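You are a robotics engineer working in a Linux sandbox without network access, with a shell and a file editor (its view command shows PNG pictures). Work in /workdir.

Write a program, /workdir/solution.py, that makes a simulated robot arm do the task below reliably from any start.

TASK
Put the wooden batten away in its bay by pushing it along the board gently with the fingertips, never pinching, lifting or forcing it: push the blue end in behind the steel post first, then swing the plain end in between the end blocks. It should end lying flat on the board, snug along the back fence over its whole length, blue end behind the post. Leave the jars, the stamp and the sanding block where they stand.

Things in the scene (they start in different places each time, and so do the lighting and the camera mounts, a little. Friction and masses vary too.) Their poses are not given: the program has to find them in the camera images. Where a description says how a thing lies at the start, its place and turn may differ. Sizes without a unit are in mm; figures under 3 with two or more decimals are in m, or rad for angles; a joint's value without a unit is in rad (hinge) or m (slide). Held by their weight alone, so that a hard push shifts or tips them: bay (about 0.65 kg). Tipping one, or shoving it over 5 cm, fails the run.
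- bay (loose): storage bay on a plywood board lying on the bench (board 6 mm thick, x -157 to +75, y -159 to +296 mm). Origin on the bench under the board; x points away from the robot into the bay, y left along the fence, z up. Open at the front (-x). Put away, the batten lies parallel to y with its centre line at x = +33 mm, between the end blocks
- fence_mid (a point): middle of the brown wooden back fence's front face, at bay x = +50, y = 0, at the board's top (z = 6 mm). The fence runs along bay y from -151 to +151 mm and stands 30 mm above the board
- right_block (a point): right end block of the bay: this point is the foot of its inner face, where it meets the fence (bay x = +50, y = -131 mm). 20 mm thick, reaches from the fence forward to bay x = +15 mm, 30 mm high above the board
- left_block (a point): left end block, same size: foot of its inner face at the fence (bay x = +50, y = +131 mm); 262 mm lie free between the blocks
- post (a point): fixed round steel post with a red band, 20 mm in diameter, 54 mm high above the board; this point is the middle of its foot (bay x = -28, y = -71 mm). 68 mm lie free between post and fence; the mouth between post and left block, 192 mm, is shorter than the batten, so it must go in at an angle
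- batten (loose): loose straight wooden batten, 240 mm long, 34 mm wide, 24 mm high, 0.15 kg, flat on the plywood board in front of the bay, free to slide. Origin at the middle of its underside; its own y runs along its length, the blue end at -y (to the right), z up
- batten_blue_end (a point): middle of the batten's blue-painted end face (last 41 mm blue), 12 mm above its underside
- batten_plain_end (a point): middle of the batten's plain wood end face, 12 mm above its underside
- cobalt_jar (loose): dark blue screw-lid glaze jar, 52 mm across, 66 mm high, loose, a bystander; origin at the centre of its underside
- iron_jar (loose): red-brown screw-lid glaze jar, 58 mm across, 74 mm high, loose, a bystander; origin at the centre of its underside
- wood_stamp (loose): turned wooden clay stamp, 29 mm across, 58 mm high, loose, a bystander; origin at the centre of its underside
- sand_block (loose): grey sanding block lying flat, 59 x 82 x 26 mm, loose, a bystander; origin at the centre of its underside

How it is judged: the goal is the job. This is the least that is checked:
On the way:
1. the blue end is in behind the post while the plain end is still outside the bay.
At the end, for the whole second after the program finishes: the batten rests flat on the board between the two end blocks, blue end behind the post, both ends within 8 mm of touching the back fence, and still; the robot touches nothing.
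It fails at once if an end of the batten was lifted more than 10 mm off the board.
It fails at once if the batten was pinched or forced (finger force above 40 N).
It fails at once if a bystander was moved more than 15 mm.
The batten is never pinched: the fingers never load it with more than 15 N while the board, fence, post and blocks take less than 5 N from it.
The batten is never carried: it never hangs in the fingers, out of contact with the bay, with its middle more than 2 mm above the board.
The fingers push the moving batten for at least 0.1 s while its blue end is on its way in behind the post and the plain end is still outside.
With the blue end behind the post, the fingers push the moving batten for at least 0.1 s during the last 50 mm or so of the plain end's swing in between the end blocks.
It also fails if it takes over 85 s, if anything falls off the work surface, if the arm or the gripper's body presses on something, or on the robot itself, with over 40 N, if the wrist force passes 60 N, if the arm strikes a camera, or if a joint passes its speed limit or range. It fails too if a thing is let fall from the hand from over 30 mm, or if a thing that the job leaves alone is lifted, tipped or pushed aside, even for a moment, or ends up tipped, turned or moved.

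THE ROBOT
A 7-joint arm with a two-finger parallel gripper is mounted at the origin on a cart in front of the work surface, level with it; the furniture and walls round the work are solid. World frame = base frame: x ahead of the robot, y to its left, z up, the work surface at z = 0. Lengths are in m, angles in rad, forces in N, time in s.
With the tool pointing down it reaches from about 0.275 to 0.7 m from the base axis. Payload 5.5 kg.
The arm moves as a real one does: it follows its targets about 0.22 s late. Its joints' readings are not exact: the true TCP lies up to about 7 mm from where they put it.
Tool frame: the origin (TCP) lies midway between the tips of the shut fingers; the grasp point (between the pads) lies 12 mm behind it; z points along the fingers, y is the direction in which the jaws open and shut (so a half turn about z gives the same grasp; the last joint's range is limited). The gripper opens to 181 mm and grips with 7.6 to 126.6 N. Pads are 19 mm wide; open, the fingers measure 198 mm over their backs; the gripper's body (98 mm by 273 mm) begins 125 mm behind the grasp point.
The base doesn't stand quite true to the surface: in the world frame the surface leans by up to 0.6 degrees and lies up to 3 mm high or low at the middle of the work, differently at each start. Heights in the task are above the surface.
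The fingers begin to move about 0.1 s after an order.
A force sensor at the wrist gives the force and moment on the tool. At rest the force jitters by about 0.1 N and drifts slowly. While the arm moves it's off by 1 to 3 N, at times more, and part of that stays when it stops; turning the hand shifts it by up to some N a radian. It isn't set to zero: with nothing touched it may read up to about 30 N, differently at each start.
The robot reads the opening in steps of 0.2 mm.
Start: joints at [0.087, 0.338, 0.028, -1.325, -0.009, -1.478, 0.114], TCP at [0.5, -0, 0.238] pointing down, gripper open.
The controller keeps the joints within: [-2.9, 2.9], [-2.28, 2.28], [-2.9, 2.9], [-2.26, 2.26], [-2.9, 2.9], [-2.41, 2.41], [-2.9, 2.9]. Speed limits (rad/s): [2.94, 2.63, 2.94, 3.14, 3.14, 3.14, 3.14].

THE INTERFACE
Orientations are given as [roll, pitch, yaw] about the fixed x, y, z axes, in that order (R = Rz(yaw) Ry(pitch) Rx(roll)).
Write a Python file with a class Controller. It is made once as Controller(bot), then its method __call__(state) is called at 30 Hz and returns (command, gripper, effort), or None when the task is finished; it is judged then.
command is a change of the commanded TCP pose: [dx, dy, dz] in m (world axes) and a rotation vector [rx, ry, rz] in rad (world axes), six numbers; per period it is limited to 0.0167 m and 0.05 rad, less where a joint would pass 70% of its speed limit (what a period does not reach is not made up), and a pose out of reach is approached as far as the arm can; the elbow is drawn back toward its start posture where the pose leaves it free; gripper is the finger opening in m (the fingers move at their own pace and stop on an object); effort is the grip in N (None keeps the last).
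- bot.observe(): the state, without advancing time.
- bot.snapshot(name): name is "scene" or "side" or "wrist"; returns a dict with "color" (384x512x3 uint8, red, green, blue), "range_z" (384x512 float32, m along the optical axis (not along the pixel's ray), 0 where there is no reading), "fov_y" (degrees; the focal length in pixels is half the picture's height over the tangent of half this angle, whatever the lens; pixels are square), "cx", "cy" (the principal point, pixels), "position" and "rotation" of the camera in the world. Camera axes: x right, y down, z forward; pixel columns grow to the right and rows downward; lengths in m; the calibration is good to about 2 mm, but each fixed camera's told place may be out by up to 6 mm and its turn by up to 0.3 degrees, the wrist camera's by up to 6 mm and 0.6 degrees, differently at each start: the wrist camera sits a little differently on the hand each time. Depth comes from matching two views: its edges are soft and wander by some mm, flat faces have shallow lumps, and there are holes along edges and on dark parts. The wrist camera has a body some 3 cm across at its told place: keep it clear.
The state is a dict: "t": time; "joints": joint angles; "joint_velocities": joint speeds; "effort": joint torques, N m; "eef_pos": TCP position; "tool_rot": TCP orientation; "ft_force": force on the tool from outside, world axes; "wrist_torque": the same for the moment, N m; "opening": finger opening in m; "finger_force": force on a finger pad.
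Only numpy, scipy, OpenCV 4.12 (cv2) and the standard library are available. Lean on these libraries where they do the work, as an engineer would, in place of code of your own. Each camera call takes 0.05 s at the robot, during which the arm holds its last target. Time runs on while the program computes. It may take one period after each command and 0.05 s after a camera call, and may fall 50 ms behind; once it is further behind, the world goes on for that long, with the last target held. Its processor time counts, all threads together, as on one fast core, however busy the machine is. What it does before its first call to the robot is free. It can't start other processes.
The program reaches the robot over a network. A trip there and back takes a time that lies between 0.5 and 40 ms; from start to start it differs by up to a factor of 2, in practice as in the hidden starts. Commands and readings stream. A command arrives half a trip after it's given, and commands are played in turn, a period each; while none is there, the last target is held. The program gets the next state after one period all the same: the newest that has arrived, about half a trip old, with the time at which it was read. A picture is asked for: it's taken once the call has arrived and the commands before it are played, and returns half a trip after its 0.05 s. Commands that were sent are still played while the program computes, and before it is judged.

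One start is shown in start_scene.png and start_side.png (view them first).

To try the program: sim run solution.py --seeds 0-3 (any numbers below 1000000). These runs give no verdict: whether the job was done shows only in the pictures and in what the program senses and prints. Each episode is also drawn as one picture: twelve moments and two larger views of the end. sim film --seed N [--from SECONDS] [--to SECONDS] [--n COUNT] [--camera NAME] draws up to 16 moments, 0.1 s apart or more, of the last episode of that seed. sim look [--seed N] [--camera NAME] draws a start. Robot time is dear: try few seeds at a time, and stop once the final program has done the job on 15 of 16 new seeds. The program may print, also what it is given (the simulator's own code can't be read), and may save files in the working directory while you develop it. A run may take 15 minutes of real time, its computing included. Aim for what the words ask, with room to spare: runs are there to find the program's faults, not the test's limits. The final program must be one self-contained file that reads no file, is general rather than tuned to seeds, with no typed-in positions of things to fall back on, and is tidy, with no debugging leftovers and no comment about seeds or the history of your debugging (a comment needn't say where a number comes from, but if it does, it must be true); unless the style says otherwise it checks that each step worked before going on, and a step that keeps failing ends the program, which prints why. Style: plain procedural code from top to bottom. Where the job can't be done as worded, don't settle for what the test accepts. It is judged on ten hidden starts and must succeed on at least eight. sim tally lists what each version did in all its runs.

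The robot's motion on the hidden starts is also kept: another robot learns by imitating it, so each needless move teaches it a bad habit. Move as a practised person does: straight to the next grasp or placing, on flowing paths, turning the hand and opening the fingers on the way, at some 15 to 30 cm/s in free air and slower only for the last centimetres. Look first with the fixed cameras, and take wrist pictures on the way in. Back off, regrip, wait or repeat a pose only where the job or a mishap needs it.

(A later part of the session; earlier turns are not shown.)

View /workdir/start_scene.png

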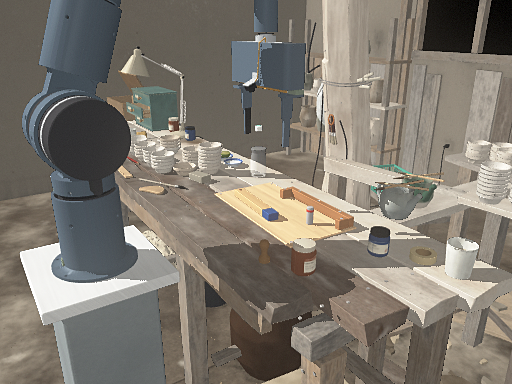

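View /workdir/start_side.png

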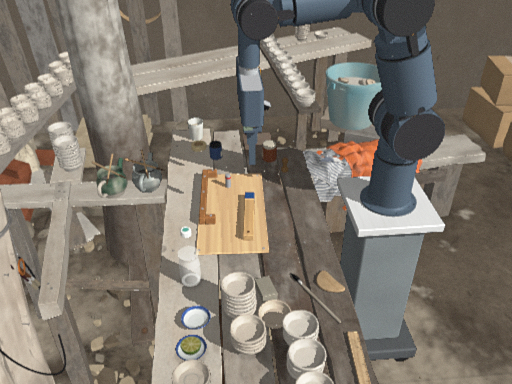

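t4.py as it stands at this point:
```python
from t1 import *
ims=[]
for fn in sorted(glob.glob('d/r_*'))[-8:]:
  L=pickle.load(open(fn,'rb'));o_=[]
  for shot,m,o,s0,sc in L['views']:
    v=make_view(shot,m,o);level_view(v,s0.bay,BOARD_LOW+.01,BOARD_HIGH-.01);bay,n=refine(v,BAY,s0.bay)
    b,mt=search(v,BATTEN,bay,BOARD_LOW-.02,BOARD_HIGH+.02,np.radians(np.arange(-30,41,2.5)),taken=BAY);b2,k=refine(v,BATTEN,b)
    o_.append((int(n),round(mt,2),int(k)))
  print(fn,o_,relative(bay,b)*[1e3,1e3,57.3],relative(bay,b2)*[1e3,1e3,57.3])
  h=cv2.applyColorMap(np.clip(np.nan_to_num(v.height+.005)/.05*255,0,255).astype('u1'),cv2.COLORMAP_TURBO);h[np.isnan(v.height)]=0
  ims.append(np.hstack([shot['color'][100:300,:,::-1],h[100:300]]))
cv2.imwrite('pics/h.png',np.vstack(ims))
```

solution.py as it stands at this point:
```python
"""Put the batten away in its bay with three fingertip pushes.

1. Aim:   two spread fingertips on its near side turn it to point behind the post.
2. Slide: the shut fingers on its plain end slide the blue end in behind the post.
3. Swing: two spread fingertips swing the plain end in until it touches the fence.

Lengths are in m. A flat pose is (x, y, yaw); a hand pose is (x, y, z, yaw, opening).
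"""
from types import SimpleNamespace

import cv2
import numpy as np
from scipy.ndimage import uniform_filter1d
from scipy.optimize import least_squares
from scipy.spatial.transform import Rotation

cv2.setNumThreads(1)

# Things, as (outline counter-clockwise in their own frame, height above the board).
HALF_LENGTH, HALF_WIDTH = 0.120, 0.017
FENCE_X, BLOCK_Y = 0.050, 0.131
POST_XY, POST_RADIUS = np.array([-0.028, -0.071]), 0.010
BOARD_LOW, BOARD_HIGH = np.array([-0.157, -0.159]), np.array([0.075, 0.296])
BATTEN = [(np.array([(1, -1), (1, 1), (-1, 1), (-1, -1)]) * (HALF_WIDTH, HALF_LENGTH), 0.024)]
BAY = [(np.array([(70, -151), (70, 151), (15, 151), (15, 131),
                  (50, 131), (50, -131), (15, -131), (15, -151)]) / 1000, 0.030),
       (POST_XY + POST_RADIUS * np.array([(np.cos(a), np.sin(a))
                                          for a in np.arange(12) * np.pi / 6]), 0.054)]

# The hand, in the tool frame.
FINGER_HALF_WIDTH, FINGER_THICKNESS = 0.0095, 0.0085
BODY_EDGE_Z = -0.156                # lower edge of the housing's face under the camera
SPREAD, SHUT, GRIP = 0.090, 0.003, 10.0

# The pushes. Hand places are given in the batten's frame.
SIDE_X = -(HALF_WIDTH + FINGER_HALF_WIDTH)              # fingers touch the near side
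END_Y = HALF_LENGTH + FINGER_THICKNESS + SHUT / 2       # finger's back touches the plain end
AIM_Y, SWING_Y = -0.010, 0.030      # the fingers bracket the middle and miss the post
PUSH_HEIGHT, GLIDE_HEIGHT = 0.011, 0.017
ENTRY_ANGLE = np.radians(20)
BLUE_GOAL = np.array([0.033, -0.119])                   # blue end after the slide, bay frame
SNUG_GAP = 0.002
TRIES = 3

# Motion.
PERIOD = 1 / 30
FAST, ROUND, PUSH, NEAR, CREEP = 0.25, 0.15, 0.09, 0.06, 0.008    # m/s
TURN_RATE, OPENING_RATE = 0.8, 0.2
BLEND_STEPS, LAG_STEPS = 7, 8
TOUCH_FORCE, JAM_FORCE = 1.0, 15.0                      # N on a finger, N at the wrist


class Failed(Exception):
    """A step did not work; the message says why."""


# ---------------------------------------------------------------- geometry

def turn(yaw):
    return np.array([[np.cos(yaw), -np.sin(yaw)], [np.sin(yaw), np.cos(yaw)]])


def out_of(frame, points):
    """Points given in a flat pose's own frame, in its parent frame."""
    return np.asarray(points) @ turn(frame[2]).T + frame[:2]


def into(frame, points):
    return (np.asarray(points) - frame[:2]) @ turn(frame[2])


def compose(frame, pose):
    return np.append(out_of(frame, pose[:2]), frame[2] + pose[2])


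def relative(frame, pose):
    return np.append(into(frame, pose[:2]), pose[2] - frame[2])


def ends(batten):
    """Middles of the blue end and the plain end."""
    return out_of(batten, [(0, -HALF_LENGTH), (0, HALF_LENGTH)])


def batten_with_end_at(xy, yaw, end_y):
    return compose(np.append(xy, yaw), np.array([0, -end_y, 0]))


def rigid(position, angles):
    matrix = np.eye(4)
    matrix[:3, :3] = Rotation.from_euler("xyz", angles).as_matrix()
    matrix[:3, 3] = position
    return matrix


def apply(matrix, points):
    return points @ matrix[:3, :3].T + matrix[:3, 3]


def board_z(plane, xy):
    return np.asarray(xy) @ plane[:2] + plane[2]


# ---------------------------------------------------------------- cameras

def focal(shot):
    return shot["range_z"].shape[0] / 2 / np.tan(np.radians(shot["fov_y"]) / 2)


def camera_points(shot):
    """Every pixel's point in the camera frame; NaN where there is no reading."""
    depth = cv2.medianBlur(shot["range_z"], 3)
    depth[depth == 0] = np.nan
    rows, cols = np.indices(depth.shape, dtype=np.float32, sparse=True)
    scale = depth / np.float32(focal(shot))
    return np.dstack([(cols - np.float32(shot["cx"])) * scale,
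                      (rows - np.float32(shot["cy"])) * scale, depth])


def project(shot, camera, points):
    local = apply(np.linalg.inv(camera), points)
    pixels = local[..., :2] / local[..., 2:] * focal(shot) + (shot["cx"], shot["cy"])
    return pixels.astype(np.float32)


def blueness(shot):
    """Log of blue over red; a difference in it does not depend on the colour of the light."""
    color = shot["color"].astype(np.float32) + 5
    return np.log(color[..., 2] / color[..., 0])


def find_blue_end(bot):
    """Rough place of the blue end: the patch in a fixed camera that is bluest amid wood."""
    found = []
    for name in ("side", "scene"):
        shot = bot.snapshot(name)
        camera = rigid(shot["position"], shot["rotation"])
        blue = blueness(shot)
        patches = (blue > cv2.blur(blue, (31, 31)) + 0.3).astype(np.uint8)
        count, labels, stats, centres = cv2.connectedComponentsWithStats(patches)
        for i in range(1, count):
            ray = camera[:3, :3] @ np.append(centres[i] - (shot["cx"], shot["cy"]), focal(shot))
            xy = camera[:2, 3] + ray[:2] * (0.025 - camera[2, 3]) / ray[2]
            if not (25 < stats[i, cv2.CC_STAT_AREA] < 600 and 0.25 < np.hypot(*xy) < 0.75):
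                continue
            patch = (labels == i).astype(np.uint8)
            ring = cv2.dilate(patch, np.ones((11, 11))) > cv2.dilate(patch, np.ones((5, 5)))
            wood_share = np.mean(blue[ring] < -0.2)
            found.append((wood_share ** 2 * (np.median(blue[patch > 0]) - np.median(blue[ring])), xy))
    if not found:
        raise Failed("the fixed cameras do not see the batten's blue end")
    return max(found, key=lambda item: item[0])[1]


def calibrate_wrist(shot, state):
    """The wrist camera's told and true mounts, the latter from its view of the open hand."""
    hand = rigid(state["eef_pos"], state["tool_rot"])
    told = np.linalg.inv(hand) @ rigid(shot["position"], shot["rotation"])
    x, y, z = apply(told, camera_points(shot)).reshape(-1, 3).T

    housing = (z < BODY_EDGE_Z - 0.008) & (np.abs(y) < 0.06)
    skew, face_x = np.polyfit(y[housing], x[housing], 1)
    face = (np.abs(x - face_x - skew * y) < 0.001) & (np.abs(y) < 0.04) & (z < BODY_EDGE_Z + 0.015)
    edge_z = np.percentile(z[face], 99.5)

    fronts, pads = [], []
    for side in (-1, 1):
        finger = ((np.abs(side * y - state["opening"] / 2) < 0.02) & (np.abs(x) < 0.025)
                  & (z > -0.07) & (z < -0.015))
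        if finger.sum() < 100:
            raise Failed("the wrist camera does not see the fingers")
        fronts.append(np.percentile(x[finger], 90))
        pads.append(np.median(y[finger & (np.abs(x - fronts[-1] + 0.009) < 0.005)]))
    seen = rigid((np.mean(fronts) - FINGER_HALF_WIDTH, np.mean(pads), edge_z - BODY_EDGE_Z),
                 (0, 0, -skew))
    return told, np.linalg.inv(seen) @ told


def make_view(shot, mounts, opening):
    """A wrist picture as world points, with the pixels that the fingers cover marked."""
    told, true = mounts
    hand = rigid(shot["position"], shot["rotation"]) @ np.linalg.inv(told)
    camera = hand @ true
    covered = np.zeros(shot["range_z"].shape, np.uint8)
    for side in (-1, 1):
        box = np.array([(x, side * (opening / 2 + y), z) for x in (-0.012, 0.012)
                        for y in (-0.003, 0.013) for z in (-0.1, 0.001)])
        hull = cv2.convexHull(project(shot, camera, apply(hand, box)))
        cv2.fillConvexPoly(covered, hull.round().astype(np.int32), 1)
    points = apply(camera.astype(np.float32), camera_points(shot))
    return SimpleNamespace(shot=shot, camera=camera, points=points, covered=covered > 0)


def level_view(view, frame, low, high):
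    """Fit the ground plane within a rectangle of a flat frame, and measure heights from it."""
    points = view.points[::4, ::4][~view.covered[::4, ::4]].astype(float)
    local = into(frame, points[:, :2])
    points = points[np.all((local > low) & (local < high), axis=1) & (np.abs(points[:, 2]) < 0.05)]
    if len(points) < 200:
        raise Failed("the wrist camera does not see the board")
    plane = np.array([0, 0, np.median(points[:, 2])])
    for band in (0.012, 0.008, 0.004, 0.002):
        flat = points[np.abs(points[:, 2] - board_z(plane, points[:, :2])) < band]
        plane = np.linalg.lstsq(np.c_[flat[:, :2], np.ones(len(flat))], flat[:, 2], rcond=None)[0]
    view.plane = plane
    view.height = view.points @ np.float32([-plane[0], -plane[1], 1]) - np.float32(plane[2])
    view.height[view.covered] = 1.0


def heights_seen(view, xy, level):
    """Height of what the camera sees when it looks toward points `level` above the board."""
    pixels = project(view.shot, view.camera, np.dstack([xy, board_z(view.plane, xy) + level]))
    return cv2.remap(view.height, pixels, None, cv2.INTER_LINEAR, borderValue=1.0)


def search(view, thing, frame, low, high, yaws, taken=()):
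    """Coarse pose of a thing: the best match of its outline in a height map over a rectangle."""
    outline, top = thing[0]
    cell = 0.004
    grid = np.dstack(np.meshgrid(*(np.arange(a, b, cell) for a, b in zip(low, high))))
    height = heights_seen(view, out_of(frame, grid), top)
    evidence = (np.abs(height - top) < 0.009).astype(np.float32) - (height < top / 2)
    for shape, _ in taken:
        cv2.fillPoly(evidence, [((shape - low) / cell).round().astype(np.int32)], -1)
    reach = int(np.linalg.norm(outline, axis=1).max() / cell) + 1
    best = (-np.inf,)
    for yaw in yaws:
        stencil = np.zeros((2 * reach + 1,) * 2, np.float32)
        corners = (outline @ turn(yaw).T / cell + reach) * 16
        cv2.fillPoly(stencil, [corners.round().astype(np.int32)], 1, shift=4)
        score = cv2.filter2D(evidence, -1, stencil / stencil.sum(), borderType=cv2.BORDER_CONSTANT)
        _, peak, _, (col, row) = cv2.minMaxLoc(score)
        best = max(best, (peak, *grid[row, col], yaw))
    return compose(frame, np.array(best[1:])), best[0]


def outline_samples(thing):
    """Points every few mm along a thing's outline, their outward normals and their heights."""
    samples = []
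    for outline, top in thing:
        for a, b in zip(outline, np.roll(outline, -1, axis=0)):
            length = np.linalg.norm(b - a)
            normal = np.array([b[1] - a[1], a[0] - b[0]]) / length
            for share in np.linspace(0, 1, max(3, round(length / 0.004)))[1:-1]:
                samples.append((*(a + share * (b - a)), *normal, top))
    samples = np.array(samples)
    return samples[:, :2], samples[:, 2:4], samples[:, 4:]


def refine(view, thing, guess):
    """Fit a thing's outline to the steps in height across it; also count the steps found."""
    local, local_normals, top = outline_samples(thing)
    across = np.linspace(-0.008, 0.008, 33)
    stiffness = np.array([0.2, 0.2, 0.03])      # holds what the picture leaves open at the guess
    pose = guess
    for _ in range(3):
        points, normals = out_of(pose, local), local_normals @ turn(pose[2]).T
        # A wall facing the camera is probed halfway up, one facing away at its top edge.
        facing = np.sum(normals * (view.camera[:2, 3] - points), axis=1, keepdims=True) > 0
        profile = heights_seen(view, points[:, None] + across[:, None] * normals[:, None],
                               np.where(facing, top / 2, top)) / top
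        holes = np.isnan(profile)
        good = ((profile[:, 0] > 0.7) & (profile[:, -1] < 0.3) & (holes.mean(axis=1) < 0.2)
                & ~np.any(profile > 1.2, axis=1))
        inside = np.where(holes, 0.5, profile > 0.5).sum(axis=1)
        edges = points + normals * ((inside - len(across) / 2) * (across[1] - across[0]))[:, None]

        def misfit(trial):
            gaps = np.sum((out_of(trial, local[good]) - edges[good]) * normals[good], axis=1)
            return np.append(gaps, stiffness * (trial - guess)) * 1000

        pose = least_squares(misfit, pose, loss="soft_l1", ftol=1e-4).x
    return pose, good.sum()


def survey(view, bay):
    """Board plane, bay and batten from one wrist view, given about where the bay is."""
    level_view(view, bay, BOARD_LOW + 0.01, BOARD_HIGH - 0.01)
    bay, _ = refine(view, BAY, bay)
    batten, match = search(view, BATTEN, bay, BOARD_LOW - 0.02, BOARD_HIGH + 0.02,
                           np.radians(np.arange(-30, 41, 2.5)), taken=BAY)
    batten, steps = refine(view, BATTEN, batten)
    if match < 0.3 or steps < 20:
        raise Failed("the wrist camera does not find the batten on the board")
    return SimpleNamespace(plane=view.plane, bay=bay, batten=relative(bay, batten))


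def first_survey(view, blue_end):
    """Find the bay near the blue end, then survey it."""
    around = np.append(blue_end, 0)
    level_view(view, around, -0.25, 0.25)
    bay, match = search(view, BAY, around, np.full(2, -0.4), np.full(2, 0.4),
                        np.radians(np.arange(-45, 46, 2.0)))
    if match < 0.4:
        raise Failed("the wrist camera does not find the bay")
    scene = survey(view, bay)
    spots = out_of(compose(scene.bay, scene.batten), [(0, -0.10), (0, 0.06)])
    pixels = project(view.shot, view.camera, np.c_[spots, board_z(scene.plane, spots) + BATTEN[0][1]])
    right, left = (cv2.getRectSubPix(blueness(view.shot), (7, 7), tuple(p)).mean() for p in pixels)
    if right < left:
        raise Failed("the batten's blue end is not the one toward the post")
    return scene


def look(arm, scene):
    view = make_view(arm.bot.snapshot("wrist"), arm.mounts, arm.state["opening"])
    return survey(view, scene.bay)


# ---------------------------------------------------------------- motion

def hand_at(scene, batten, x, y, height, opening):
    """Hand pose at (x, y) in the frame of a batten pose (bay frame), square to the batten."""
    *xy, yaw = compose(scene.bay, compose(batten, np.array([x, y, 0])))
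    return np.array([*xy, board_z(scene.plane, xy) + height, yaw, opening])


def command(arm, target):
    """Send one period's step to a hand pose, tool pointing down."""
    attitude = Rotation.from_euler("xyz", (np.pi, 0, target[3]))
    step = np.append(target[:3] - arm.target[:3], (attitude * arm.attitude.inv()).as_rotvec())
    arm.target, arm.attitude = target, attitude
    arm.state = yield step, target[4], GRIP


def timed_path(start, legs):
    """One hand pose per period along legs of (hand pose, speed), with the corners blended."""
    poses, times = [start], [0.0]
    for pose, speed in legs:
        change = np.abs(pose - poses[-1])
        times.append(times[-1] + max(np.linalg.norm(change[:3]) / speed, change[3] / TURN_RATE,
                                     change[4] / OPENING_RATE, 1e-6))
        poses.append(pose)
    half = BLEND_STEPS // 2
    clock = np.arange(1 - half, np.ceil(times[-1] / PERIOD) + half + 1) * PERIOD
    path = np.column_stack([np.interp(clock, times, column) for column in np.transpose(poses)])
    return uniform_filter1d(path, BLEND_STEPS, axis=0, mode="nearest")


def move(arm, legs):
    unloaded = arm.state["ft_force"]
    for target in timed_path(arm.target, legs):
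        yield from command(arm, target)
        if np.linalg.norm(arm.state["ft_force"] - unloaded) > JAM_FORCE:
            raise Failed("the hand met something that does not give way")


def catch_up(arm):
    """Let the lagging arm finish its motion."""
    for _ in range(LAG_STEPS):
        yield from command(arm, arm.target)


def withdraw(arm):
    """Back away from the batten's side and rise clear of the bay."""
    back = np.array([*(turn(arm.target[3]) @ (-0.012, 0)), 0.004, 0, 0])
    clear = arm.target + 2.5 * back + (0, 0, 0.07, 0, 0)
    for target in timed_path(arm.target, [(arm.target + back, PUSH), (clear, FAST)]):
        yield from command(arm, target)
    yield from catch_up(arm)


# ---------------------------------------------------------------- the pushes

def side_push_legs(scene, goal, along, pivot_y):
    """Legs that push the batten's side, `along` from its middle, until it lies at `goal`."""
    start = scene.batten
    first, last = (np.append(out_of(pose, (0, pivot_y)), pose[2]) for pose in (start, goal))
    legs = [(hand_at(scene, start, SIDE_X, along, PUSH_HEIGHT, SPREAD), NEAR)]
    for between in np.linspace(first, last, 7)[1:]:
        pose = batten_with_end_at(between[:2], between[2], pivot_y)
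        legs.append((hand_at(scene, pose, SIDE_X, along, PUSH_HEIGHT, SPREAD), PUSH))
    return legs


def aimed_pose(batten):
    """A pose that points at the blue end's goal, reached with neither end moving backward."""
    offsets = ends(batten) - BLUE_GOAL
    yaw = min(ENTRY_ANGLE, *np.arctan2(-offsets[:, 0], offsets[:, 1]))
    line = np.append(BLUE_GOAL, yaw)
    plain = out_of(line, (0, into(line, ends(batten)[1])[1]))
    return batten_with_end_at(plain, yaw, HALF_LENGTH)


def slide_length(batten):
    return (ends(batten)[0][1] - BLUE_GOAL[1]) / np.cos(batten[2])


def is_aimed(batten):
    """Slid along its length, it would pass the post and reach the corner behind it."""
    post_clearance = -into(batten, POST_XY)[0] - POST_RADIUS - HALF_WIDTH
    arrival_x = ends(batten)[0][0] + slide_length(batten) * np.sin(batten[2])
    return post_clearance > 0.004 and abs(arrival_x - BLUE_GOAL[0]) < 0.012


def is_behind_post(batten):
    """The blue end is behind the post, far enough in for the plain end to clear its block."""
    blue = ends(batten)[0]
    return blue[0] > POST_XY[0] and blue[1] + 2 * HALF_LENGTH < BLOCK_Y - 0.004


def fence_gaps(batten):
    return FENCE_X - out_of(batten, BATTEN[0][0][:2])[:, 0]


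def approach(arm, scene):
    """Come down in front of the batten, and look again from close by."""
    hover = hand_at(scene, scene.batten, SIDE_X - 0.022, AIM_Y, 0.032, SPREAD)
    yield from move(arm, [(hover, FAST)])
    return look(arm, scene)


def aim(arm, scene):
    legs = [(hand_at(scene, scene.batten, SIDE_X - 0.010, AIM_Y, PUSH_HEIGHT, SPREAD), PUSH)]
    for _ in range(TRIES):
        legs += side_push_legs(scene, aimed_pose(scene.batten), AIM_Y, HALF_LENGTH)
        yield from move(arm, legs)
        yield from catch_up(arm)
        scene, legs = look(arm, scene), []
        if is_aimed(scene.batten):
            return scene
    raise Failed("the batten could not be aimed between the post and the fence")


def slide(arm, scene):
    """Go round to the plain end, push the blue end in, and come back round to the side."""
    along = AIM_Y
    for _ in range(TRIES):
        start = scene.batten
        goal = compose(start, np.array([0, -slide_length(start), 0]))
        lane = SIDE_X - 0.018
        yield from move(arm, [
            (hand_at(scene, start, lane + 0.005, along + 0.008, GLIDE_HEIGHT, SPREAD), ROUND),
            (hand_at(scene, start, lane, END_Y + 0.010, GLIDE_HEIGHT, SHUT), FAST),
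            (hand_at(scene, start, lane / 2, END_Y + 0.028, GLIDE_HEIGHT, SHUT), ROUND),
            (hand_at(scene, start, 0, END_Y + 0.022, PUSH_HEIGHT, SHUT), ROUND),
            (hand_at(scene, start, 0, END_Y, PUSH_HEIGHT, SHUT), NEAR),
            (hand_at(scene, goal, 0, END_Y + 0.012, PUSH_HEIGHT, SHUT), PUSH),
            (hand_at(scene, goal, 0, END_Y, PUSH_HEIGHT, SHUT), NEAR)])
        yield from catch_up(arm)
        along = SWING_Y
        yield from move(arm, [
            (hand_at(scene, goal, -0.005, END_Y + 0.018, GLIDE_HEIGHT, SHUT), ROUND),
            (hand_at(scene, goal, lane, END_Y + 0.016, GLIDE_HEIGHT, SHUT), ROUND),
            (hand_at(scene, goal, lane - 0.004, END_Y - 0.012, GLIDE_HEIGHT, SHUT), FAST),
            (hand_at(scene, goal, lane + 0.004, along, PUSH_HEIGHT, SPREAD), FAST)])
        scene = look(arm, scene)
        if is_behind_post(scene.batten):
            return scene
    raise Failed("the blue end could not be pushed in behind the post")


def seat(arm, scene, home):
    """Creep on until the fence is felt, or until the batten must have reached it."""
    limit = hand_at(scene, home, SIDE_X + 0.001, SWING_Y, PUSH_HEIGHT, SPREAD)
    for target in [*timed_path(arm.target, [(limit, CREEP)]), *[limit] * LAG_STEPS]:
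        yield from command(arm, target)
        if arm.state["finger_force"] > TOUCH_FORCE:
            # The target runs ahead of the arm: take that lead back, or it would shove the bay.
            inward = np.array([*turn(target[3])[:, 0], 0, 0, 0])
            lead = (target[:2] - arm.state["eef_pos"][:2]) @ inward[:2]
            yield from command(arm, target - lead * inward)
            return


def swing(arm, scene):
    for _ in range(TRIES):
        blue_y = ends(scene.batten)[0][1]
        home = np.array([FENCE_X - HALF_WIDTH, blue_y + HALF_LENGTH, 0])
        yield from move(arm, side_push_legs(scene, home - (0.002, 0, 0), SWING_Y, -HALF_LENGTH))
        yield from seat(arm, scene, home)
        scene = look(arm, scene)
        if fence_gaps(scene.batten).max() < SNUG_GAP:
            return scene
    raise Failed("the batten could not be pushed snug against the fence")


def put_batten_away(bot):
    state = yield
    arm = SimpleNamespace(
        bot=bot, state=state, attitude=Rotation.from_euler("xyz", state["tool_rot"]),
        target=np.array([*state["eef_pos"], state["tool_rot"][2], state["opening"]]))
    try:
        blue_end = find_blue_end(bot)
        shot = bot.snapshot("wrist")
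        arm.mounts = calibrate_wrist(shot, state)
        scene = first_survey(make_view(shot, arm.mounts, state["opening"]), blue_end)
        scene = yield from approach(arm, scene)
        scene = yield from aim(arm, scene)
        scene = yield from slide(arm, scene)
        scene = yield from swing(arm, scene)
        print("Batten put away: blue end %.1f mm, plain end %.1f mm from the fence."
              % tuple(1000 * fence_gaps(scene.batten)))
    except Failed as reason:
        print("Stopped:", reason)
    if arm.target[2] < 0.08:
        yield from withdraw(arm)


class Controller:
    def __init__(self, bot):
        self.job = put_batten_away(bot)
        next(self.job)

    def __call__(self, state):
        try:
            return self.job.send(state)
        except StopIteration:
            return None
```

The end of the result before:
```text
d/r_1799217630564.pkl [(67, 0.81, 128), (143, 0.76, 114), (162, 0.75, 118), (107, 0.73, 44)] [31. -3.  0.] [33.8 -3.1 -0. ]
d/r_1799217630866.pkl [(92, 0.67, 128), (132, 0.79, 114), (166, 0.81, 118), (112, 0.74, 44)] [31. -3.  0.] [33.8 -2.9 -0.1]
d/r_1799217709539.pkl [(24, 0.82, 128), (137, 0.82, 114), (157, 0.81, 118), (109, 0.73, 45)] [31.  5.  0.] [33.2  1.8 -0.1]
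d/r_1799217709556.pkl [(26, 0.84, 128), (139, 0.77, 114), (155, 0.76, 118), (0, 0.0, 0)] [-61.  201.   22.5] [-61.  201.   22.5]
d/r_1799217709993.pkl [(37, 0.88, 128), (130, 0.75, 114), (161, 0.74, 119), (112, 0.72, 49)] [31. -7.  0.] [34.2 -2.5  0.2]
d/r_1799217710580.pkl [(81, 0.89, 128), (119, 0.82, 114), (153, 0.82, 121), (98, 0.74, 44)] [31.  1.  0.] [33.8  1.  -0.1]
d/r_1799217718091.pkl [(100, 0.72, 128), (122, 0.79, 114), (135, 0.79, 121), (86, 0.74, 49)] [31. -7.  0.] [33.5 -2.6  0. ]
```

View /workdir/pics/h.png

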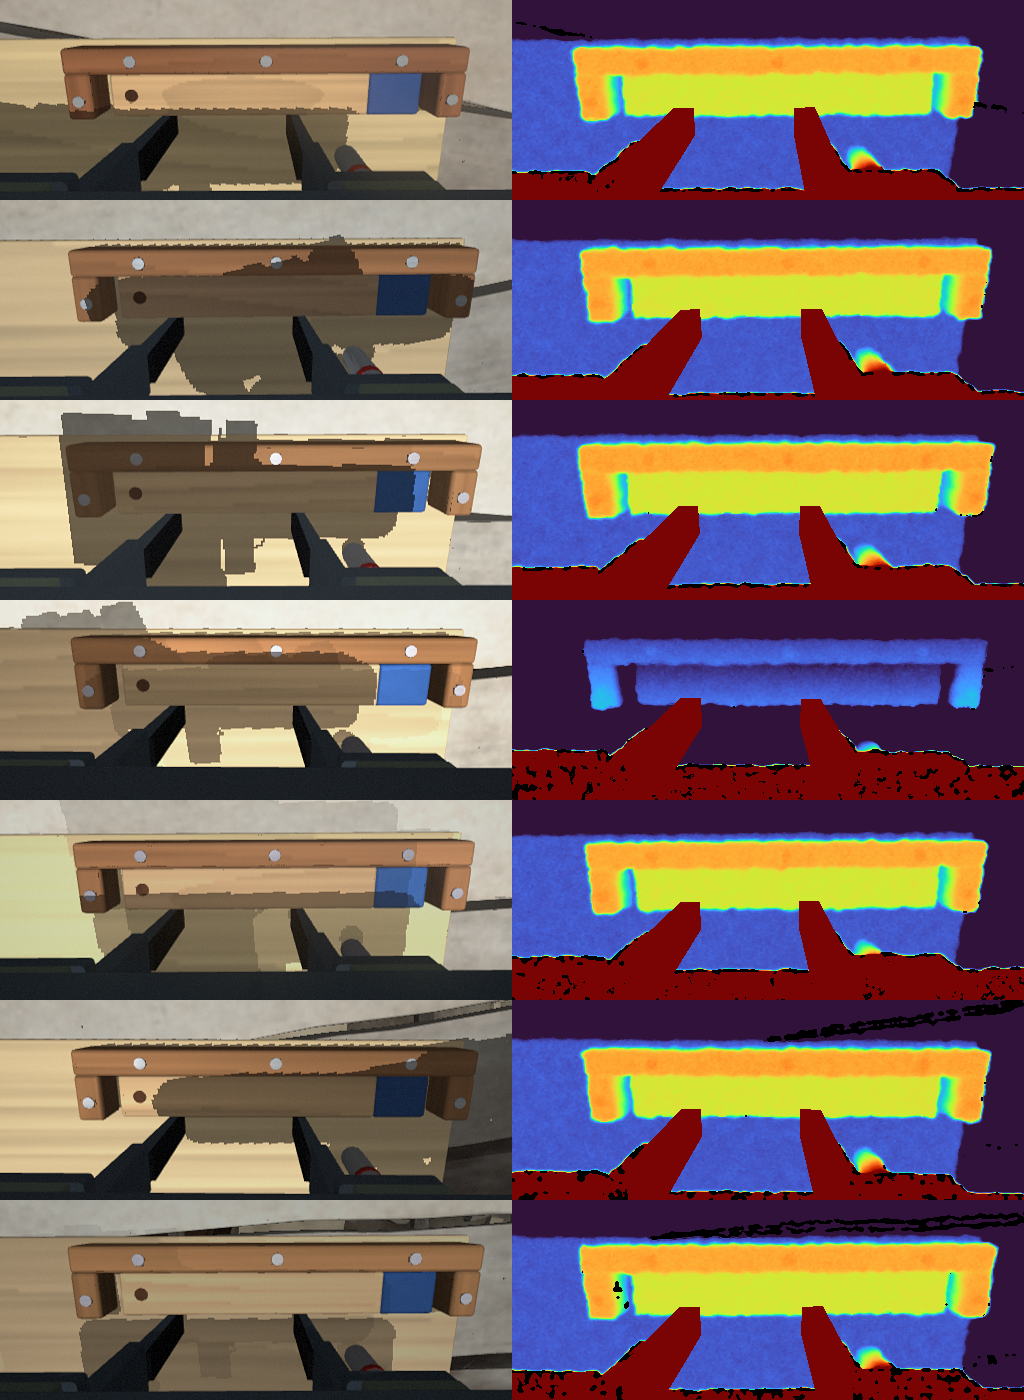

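```bash
cd /workdir; sed -i 's/plane = np.array(\[0, 0, np.median(points\[:, 2\])\])/plane = np.array([0, 0, np.percentile(points[:, 2], 20)])    # things may fill most of the view/' solution.py; python3 t4.py; python3 t1.py | cut -c1-150; sed -n 20,50p solution.py; awk 'length>100' solution.py
```

```text
d/r_1799217630564.pkl [(67, 0.81, 128), (143, 0.76, 114), (162, 0.75, 118), (107, 0.73, 44)] [31. -3.  0.] [33.8 -3.1 -0. ]
d/r_1799217630866.pkl [(92, 0.67, 128), (132, 0.79, 114), (166, 0.81, 118), (112, 0.74, 44)] [31. -3.  0.] [33.8 -2.9 -0.1]
d/r_1799217709539.pkl [(24, 0.82, 128), (137, 0.82, 114), (157, 0.81, 118), (109, 0.73, 44)] [31.  1.  0.] [33.2  1.  -0.1]
d/r_1799217709556.pkl [(26, 0.84, 128), (139, 0.77, 114), (155, 0.76, 118), (111, 0.75, 49)] [31. -7.  0.] [33.1 -2.4 -0.2]
d/r_1799217709993.pkl [(37, 0.88, 128), (130, 0.75, 114), (161, 0.74, 119), (112, 0.72, 49)] [31. -7.  0.] [34.2 -2.5  0.2]
d/r_1799217710580.pkl [(81, 0.89, 128), (119, 0.82, 114), (153, 0.82, 121), (98, 0.74, 44)] [31.  1.  0.] [33.8  1.  -0.1]
d/r_1799217718091.pkl [(100, 0.72, 128), (122, 0.79, 114), (135, 0.79, 121), (86, 0.74, 49)] [31. -7.  0.] [33.5 -2.6  0. ]
cal [-0.1  1.4 -1.3] bay [614.5 -93.4   2.3] ends [-109.7  -16.8  -85.   221.9] th -5.9 aim 19.1 [-6.5 -4.9] blue [-1.5 -0.1] pl [0.5 0.8] 0.4 t 0.17 
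cal [-3.2  2.8 -1.2] bay [627.4 -12.9 -10.6] ends [-65.3  -0.6 -81.3 238.8] th 3.8 aim 17.7 [-8.3 10.2] blue [-0.8 16.3] pl [0.  1.1] 8.0 t 0.14 0.037
cal [-2.2 -2.8 -0.1] bay [575.8 -83.5  10.7] ends [-92.3 -17.8 -86.1 222.1] th -1.5 aim 19.3 [-7.  -4.5] blue [-4.8  4.8] pl [-0.5  0.4] 4.9 t 0.14 0.
cal [-4.2  2.4  1.9] bay [551.3 -54.3  -8.9] ends [-97.3  -6.  -64.8 231.8] th -7.8 aim 15.6 [-0.3  0.6] blue [15.4 28.9] pl [0.2 0.5] 2.3 t 0.14 0.03
cal [4.9 2.6 2.8] bay [600.5 -11.3  -4.6] ends [-114.6  -18.8  -81.4  218.9] th -8.0 aim 18.7 [-4.5 -8.4] blue [ 5.9 13.2] pl [0.1 0.8] 4.9 t 0.14 0.0
cal [1.7 1.4 4.3] bay [620.5 -24.1  -2.5] ends [-87.7  -1.1 -88.5 238.9] th 0.2 aim 18.8 [-11.3  11.6] blue [ 3.  13.1] pl [-0.4  0.4] 8.4 t 0.13 0.03
cal [-3.  -2.9  3.5] bay [626.3 -95.9  -7.6] ends [-70.5 -28.4 -95.3 210.3] th 5.9 aim 20.0 [ -5.8 -12.5] blue [ 0.7 17.7] pl [-0.3  0.9] 5.7 t 0.14 0
cal [-0.8 -0.6 -0.6] bay [603.1  13.    6.9] ends [-76.4 -20.2 -66.7 219.6] th -2.3 aim 16.4 [  1.1 -10.6] blue [-7.3  2.7] pl [-0.2  0. ] 6.0 t 0.14 
cal [-1.1 -0.  -0.6] bay [593.7  13.6  -5.7] ends [ -79.3   -0.1 -102.5  238.8] th 5.5 aim 20.0 [-15.7  14.9] blue [4.  7.4] pl [0.  0.7] 4.1 t 0.14 0
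cal [ 0.9  3.7 -1.2] bay [575.6 -29.1   6.9] ends [-61.4  -1.2 -90.5 237. ] th 7.0 aim 19.1 [-11.9  10.3] blue [ 0.5 32.1] pl [0.1 0. ] 5.8 t 0.14 0.0
cal [-4.9  3.5  3.5] bay [554.5 -34.1  -0.4] ends [-94.4 -30.8 -88.5 209.2] th -1.4 aim 20.0 [ -4.6 -15.7] blue [-21.1  -6.7] pl [ 0.2 -0.3] 1.9 t 0.1
cal [ 2.   0.6 -3.2] bay [639.1 -48.7  -7.1] ends [-102.5  -25.6  -75.   212.8] th -6.6 aim 18.0 [ -0.7 -15.4] blue [6.7 6.7] pl [0.4 0.4] 8.3 t 0.14 
cal [ 0.7  4.6 -2.1] bay [616.1 -98.6  -5.1] ends [-113.8    0.9  -78.5  238.2] th -8.5 aim 17.3 [-7.   9.1] blue [-3.9  6.8] pl [0.1 0.2] 6.8 t 0.14 
cal [-2.1  2.3 -0. ] bay [ 593.8 -151.9    8.6] ends [-71.6 -13.4 -87.4 226.1] th 3.8 aim 19.2 [-8.3 -0.5] blue [ 5.1 10.1] pl [0.5 0.4] 5.3 t 0.14 0.
cal [ 3.5  0.7 -2.9] bay [ 619.  -137.3   -2.6] ends [-89.  -19.6 -96.9 220.3] th 1.9 aim 20.0 [-9.1 -3.2] blue [-1.3 -3.8] pl [0.2 0.6] 5.4 t 0.14 0.
cal [-3.5  0.3 -2.1] bay [620.7 -47.5  -9.3] ends [-89.2  -9.1 -64.2 229.5] th -6.0 aim 15.6 [ 0.3 -1.6] blue [7.4 2.2] pl [-0.2 -0. ] 7.0 t 0.14 0.03
cal [ 0.7 -4.1 -3.6] bay [551.9  -7.8  -5.1] ends [-83.1 -30.9 -72.8 208.9] th -2.4 aim 17.9 [  0.9 -19.5] blue [-0.4 18.6] pl [-0.3  1. ] 4.0 t 0.14 
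cal [-3.8  2.1 -2.8] bay [592.3 -33.4  -9.2] ends [-65.6 -12.9 -72.2 227. ] th 1.6 aim 16.9 [-2.4 -2.6] blue [ 2.1 17.8] pl [0.6 0.5] 6.2 t 0.13 0.036
cal [-0.3 -1.9  0.6] bay [585.8 -78.3  -9.7] ends [-87.6  -7.8 -91.2 232.2] th 0.9 aim 19.5 [-11.2   5.9] blue [ 9.2 13.8] pl [0.8 0.7] 6.7 t 0.13 0.0
cal [-0.2  1.2 -1.4] bay [544.  -94.4   0.9] ends [ -69.7  -29.  -103.9  208.6] th 8.2 aim 20.0 [ -6.2 -11.3] blue [-4.4  5. ] pl [0.1 0.2] 5.5 t 0.13
cal [ 2.2  2.2 -1.1] bay [583.2 -94.7  -9.1] ends [-94.1   1.6 -64.9 239.8] th -7.0 aim 15.3 [-1.7  8.3] blue [-4.2 13.1] pl [-0.3 -0.2] 7.8 t 0.13 0.
cal [-1.6  2.   2.5] bay [ 559.7 -163.1    3.9] ends [-72.6   3.6 -97.4 242.3] th 5.9 aim 19.8 [-15.9  16.6] blue [-7.1 11. ] pl [0.1 0.1] 4.2 t 0.13 
[-0.7  1.  -0.2] [2.5 2.2 2.3]
HALF_LENGTH, HALF_WIDTH = 0.120, 0.017
FENCE_X, BLOCK_Y = 0.050, 0.131
POST_XY, POST_RADIUS = np.array([-0.028, -0.071]), 0.010
BOARD_LOW, BOARD_HIGH = np.array([-0.157, -0.159]), np.array([0.075, 0.296])
BATTEN = [(np.array([(1, -1), (1, 1), (-1, 1), (-1, -1)]) * (HALF_WIDTH, HALF_LENGTH), 0.024)]
BAY = [(np.array([(70, -151), (70, 151), (15, 151), (15, 131),
                  (50, 131), (50, -131), (15, -131), (15, -151)]) / 1000, 0.030),
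       (POST_XY + POST_RADIUS * np.array([(np.cos(a), np.sin(a))
                                          for a in np.arange(12) * np.pi / 6]), 0.054)]

# The hand, in the tool frame.
FINGER_HALF_WIDTH, FINGER_THICKNESS = 0.0095, 0.0085
BODY_EDGE_Z = -0.156                # lower edge of the housing's face under the camera
SPREAD, SHUT, GRIP = 0.090, 0.003, 10.0

# The pushes. Hand places are given in the batten's frame.
SIDE_X = -(HALF_WIDTH + FINGER_HALF_WIDTH)              # fingers touch the near side
END_Y = HALF_LENGTH + FINGER_THICKNESS + SHUT / 2       # finger's back touches the plain end
AIM_Y, SWING_Y = -0.010, 0.030      # the fingers bracket the middle and miss the post
PUSH_HEIGHT, GLIDE_HEIGHT = 0.011, 0.017
ENTRY_ANGLE = np.radians(20)
BLUE_GOAL = np.array([0.033, -0.119])                   # blue end after the slide, bay frame
SNUG_GAP = 0.002
TRIES = 3

# Motion.
PERIOD = 1 / 30
FAST, ROUND, PUSH, NEAR, CREEP = 0.25, 0.15, 0.09, 0.06, 0.008    # m/s
TURN_RATE, OPENING_RATE = 0.8, 0.2
BLEND_STEPS, LAG_STEPS = 7, 8
TOUCH_FORCE, JAM_FORCE = 1.0, 15.0                      # N on a finger, N at the wrist
            found.append((wood_share ** 2 * (np.median(blue[patch > 0]) - np.median(blue[ring])), xy))
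    pixels = project(view.shot, view.camera, np.c_[spots, board_z(scene.plane, spots) + BATTEN[0][1]])
```

```bash
cd /workdir; python3 - <<'E'
s=open('solution.py').read()
s=s.replace("""            found.append((wood_share ** 2 * (np.median(blue[patch > 0]) - np.median(blue[ring])), xy))
""","""            contrast = np.median(blue[patch > 0]) - np.median(blue[ring])
            found.append((wood_share ** 2 * contrast, xy))
""")
s=s.replace("""    pixels = project(view.shot, view.camera, np.c_[spots, board_z(scene.plane, spots) + BATTEN[0][1]])
""","""    spots = np.c_[spots, board_z(scene.plane, spots) + BATTEN[0][1]]
    pixels = project(view.shot, view.camera, spots)
""")
open('solution.py','w').write(s)
E
sim run solution.py --seeds 100-107
```

```text
seed 100: ran (12.02 s, 0.11 s of it while the program computed)
  peaks (forces smoothed over 0.04 s; joint_speed as a share of its limit): {'wrist_N': 5.41, 'joint_speed': 0.23}
  printed:
    Batten put away: blue end -0.8 mm, plain end -0.7 mm from the fence.
seed 101: ran (11.89 s, 0.12 s of it while the program computed)
  peaks (forces smoothed over 0.04 s; joint_speed as a share of its limit): {'wrist_N': 5.08, 'joint_speed': 0.21}
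  printed:
    Batten put away: blue end -1.2 mm, plain end -0.6 mm from the fence.
seed 102: ran (11.82 s, 0.11 s of it while the program computed)
  peaks (forces smoothed over 0.04 s; joint_speed as a share of its limit): {'wrist_N': 2.79, 'joint_speed': 0.2}
  printed:
    Batten put away: blue end -1.0 mm, plain end -1.5 mm from the fence.
seed 103: ran (11.5 s, 0.12 s of it while the program computed)
  peaks (forces smoothed over 0.04 s; joint_speed as a share of its limit): {'wrist_N': 3.18, 'joint_speed': 0.24}
  printed:
    Batten put away: blue end -1.1 mm, plain end -0.9 mm from the fence.
seed 104: ran (12.03 s, 0.12 s of it while the program computed)
  peaks (forces smoothed over 0.04 s; joint_speed as a share of its limit): {'wrist_N': 2.71, 'joint_speed': 0.19}
  printed:
    Batten put away: blue end -1.2 mm, plain end -0.7 mm from the fence.
seed 105: ran (11.84 s, 0.1 s of it while the program computed)
  peaks (forces smoothed over 0.04 s; joint_speed as a share of its limit): {'wrist_N': 4.97, 'joint_speed': 0.19}
  printed:
    Batten put away: blue end -0.5 mm, plain end -0.8 mm from the fence.
seed 106: ran (11.67 s, 0.1 s of it while the program computed)
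  peaks (forces smoothed over 0.04 s; joint_speed as a share of its limit): {'wrist_N': 3.45, 'joint_speed': 0.2}
  printed:
    Batten put away: blue end 0.1 mm, plain end -1.9 mm from the fence.
seed 107: ran (11.54 s, 0.11 s of it while the program computed)
  peaks (forces smoothed over 0.04 s; joint_speed as a share of its limit): {'wrist_N': 6.04, 'joint_speed': 0.23}
  printed:
    Batten put away: blue end -0.8 mm, plain end -0.3 mm from the fence.
seed 100 drawn, picture: /workdir/pics/film_38_100.png
seed 101 drawn, picture: /workdir/pics/film_38_101.png
seed 102 drawn, picture: /workdir/pics/film_38_102.png
seed 103 drawn, picture: /workdir/pics/film_38_103.png
seed 104 drawn, picture: /workdir/pics/film_38_104.png
seed 105 drawn, picture: /workdir/pics/film_38_105.png
seed 106 drawn, picture: /workdir/pics/film_38_106.png
seed 107 drawn, picture: /workdir/pics/film_38_107.png
8 run
```

```bash
cd /workdir; sim run solution.py --seeds 108-115 | grep -v drawn; python3 - <<'E'
import cv2,glob,numpy as np
F=[sorted(glob.glob('pics/film_*_%d.png'%s))[-1] for s in range(100,116)]
I=[cv2.imread(f) for f in F]
g=lambda L:np.vstack([np.hstack(L[i:i+4]) for i in range(0,16,4)])
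cv2.imwrite('pics/e1.png',g([cv2.resize(i[740:1000,40:560],None,fx=.9,fy=.9) for i in I]))
cv2.imwrite('pics/e2.png',g([cv2.resize(np.hstack([i[70:190,110:290],i[520:640,1010:1190]]),None,fx=1.4,fy=1.4,interpolation=cv2.INTER_CUBIC) for i in I]))
E
sim film --seed 107 --from 2 --to 10 --n 16 --camera wrist; sim tally
```

View /workdir/pics/e1.png

View /workdir/pics/e2.png

```text
seed 108: ran (11.78 s, 0.11 s of it while the program computed)
  peaks (forces smoothed over 0.04 s; joint_speed as a share of its limit): {'wrist_N': 4.7, 'joint_speed': 0.23}
  printed:
    Batten put away: blue end -0.7 mm, plain end -0.8 mm from the fence.
seed 109: ran (11.62 s, 0.11 s of it while the program computed)
  peaks (forces smoothed over 0.04 s; joint_speed as a share of its limit): {'wrist_N': 3.34, 'joint_speed': 0.22}
  printed:
    Batten put away: blue end -0.6 mm, plain end -0.7 mm from the fence.
seed 110: ran (11.77 s, 0.12 s of it while the program computed)
  peaks (forces smoothed over 0.04 s; joint_speed as a share of its limit): {'wrist_N': 4.44, 'joint_speed': 0.22}
  printed:
    Batten put away: blue end -0.4 mm, plain end 0.1 mm from the fence.
seed 111: ran (11.95 s, 0.1 s of it while the program computed)
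  peaks (forces smoothed over 0.04 s; joint_speed as a share of its limit): {'wrist_N': 5.43, 'joint_speed': 0.23}
  printed:
    Batten put away: blue end -1.1 mm, plain end -0.8 mm from the fence.
seed 112: ran (11.7 s, 0.1 s of it while the program computed)
  peaks (forces smoothed over 0.04 s; joint_speed as a share of its limit): {'wrist_N': 3.99, 'joint_speed': 0.23}
  printed:
    Batten put away: blue end 0.2 mm, plain end -0.1 mm from the fence.
seed 113: ran (12.18 s, 0.11 s of it while the program computed)
  peaks (forces smoothed over 0.04 s; joint_speed as a share of its limit): {'wrist_N': 3.77, 'joint_speed': 0.2}
  printed:
    Batten put away: blue end -0.2 mm, plain end -0.4 mm from the fence.
seed 114: ran (11.56 s, 0.1 s of it while the program computed)
  peaks (forces smoothed over 0.04 s; joint_speed as a share of its limit): {'wrist_N': 4.05, 'joint_speed': 0.22}
  printed:
    Batten put away: blue end -0.5 mm, plain end -0.7 mm from the fence.
seed 115: ran (11.92 s, 0.12 s of it while the program computed)
  peaks (forces smoothed over 0.04 s; joint_speed as a share of its limit): {'wrist_N': 2.57, 'joint_speed': 0.22}
  printed:
    Batten put away: blue end -0.5 mm, plain end -1.4 mm from the fence.
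8 run
picture: /workdir/pics/part_0_107.png
version 1, grab.py: 6 runs, on seeds 0-5; peak wrist force 0 N, highest fall 0 mm, largest shift of a thing to be left alone 0 mm
version 2, grab2.py: 1 runs, on seeds 6; peak wrist force 1 N, highest fall 0 mm, largest shift of a thing to be left alone 0 mm
version 3, grab.py: 16 runs, on seeds 7-22; peak wrist force 0 N, highest fall 0 mm, largest shift of a thing to be left alone 0 mm
version 4, dev.py: 2 runs, on seeds 0-1; peak wrist force 6 N, highest fall 0 mm, largest shift of a thing to be left alone 0 mm
version 5, dev.py: 5 runs, on seeds 2-6; peak wrist force 4 N, highest fall 0 mm, largest shift of a thing to be left alone 0 mm
version 6, solution.py as it stands: 16 runs, on seeds 100-115; peak wrist force 6 N, highest fall 0 mm, largest shift of a thing to be left alone 0 mm
```

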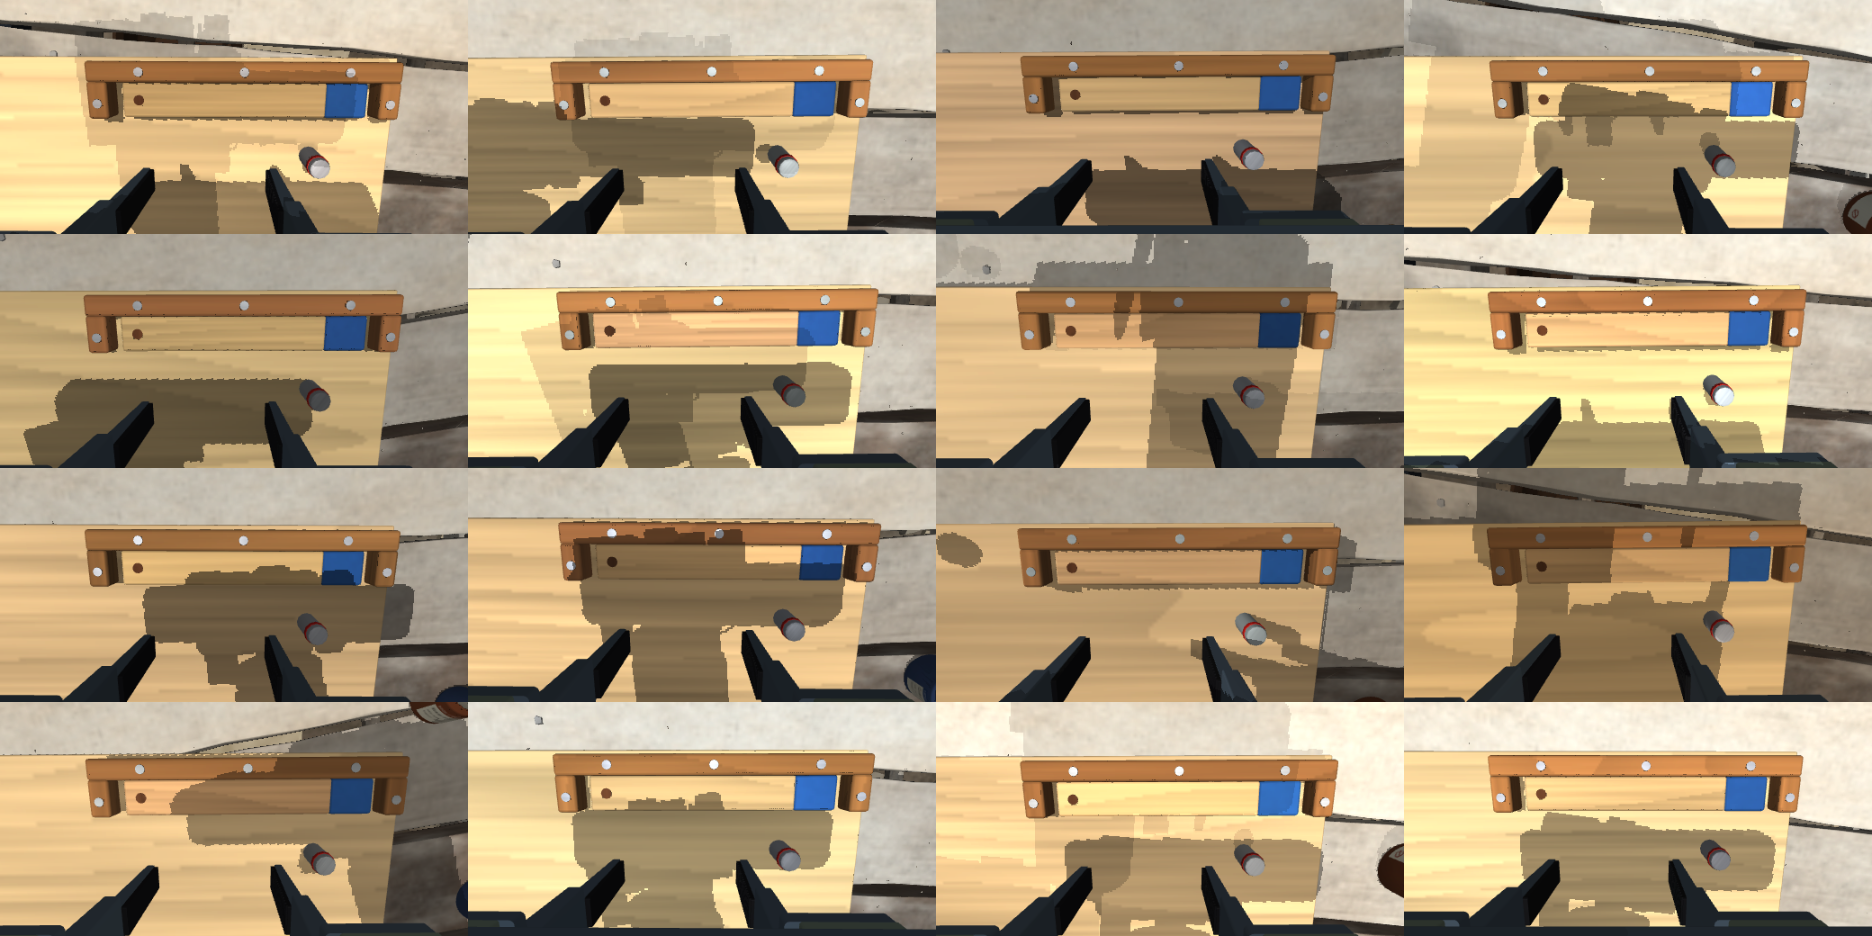

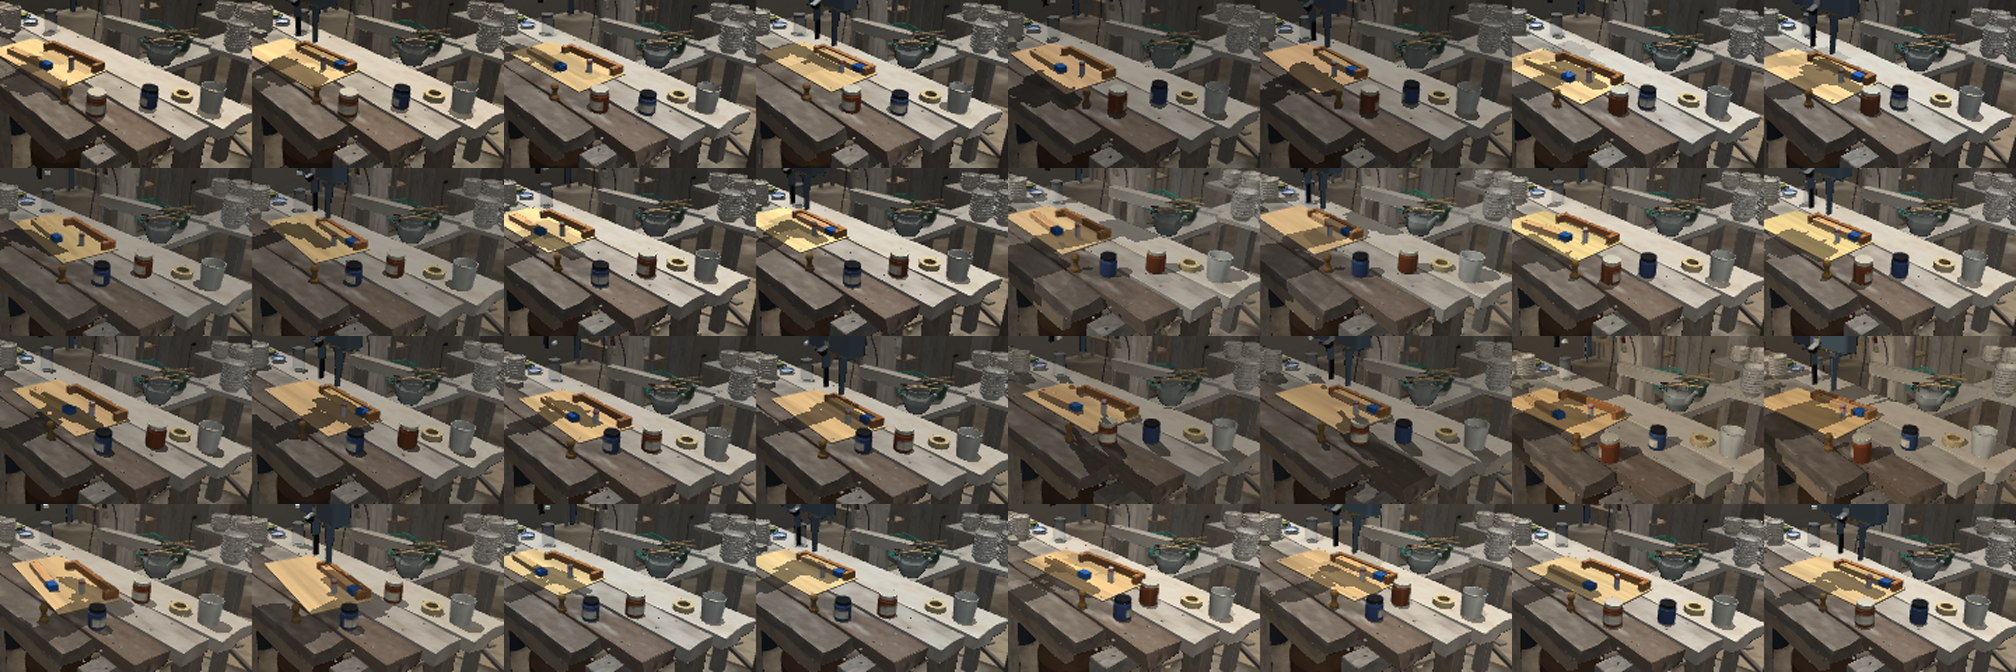

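View /workdir/pics/part_0_107.png

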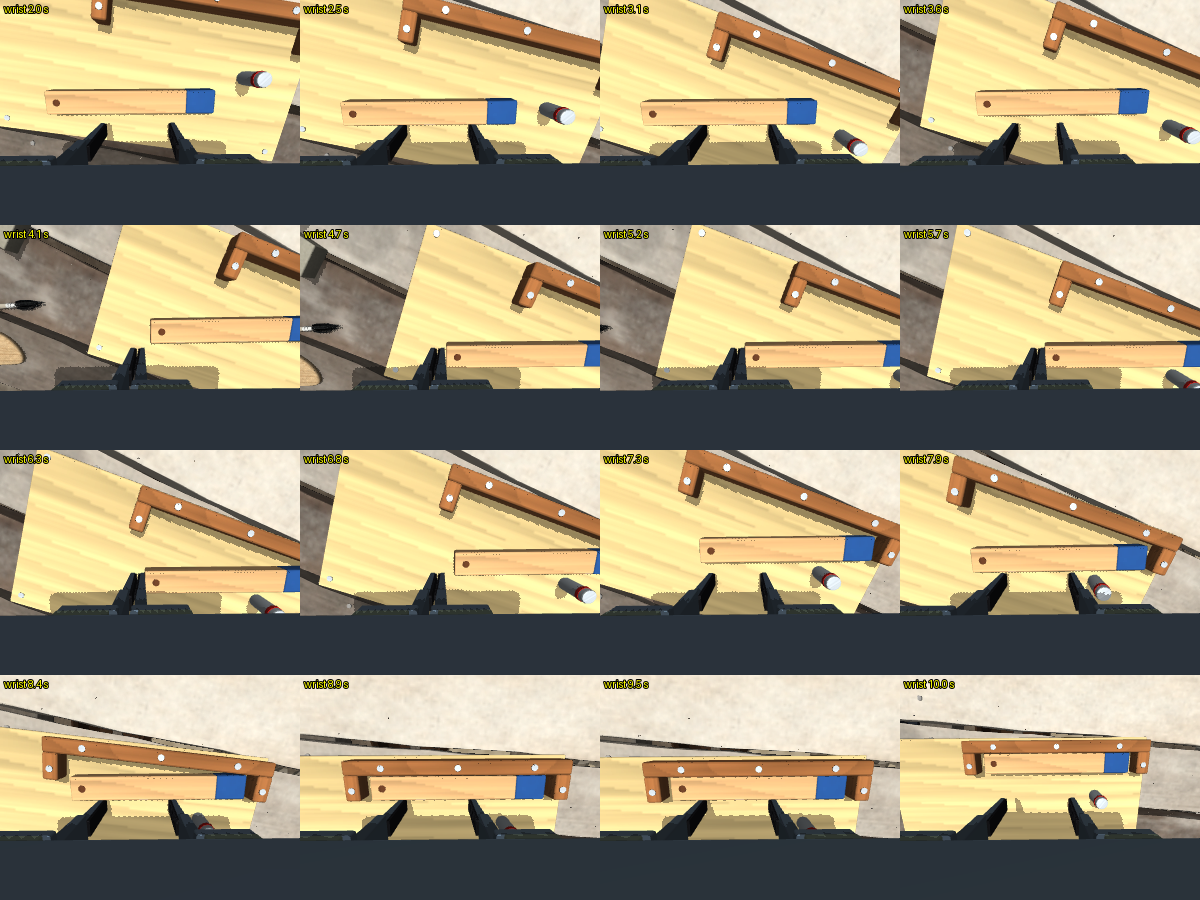

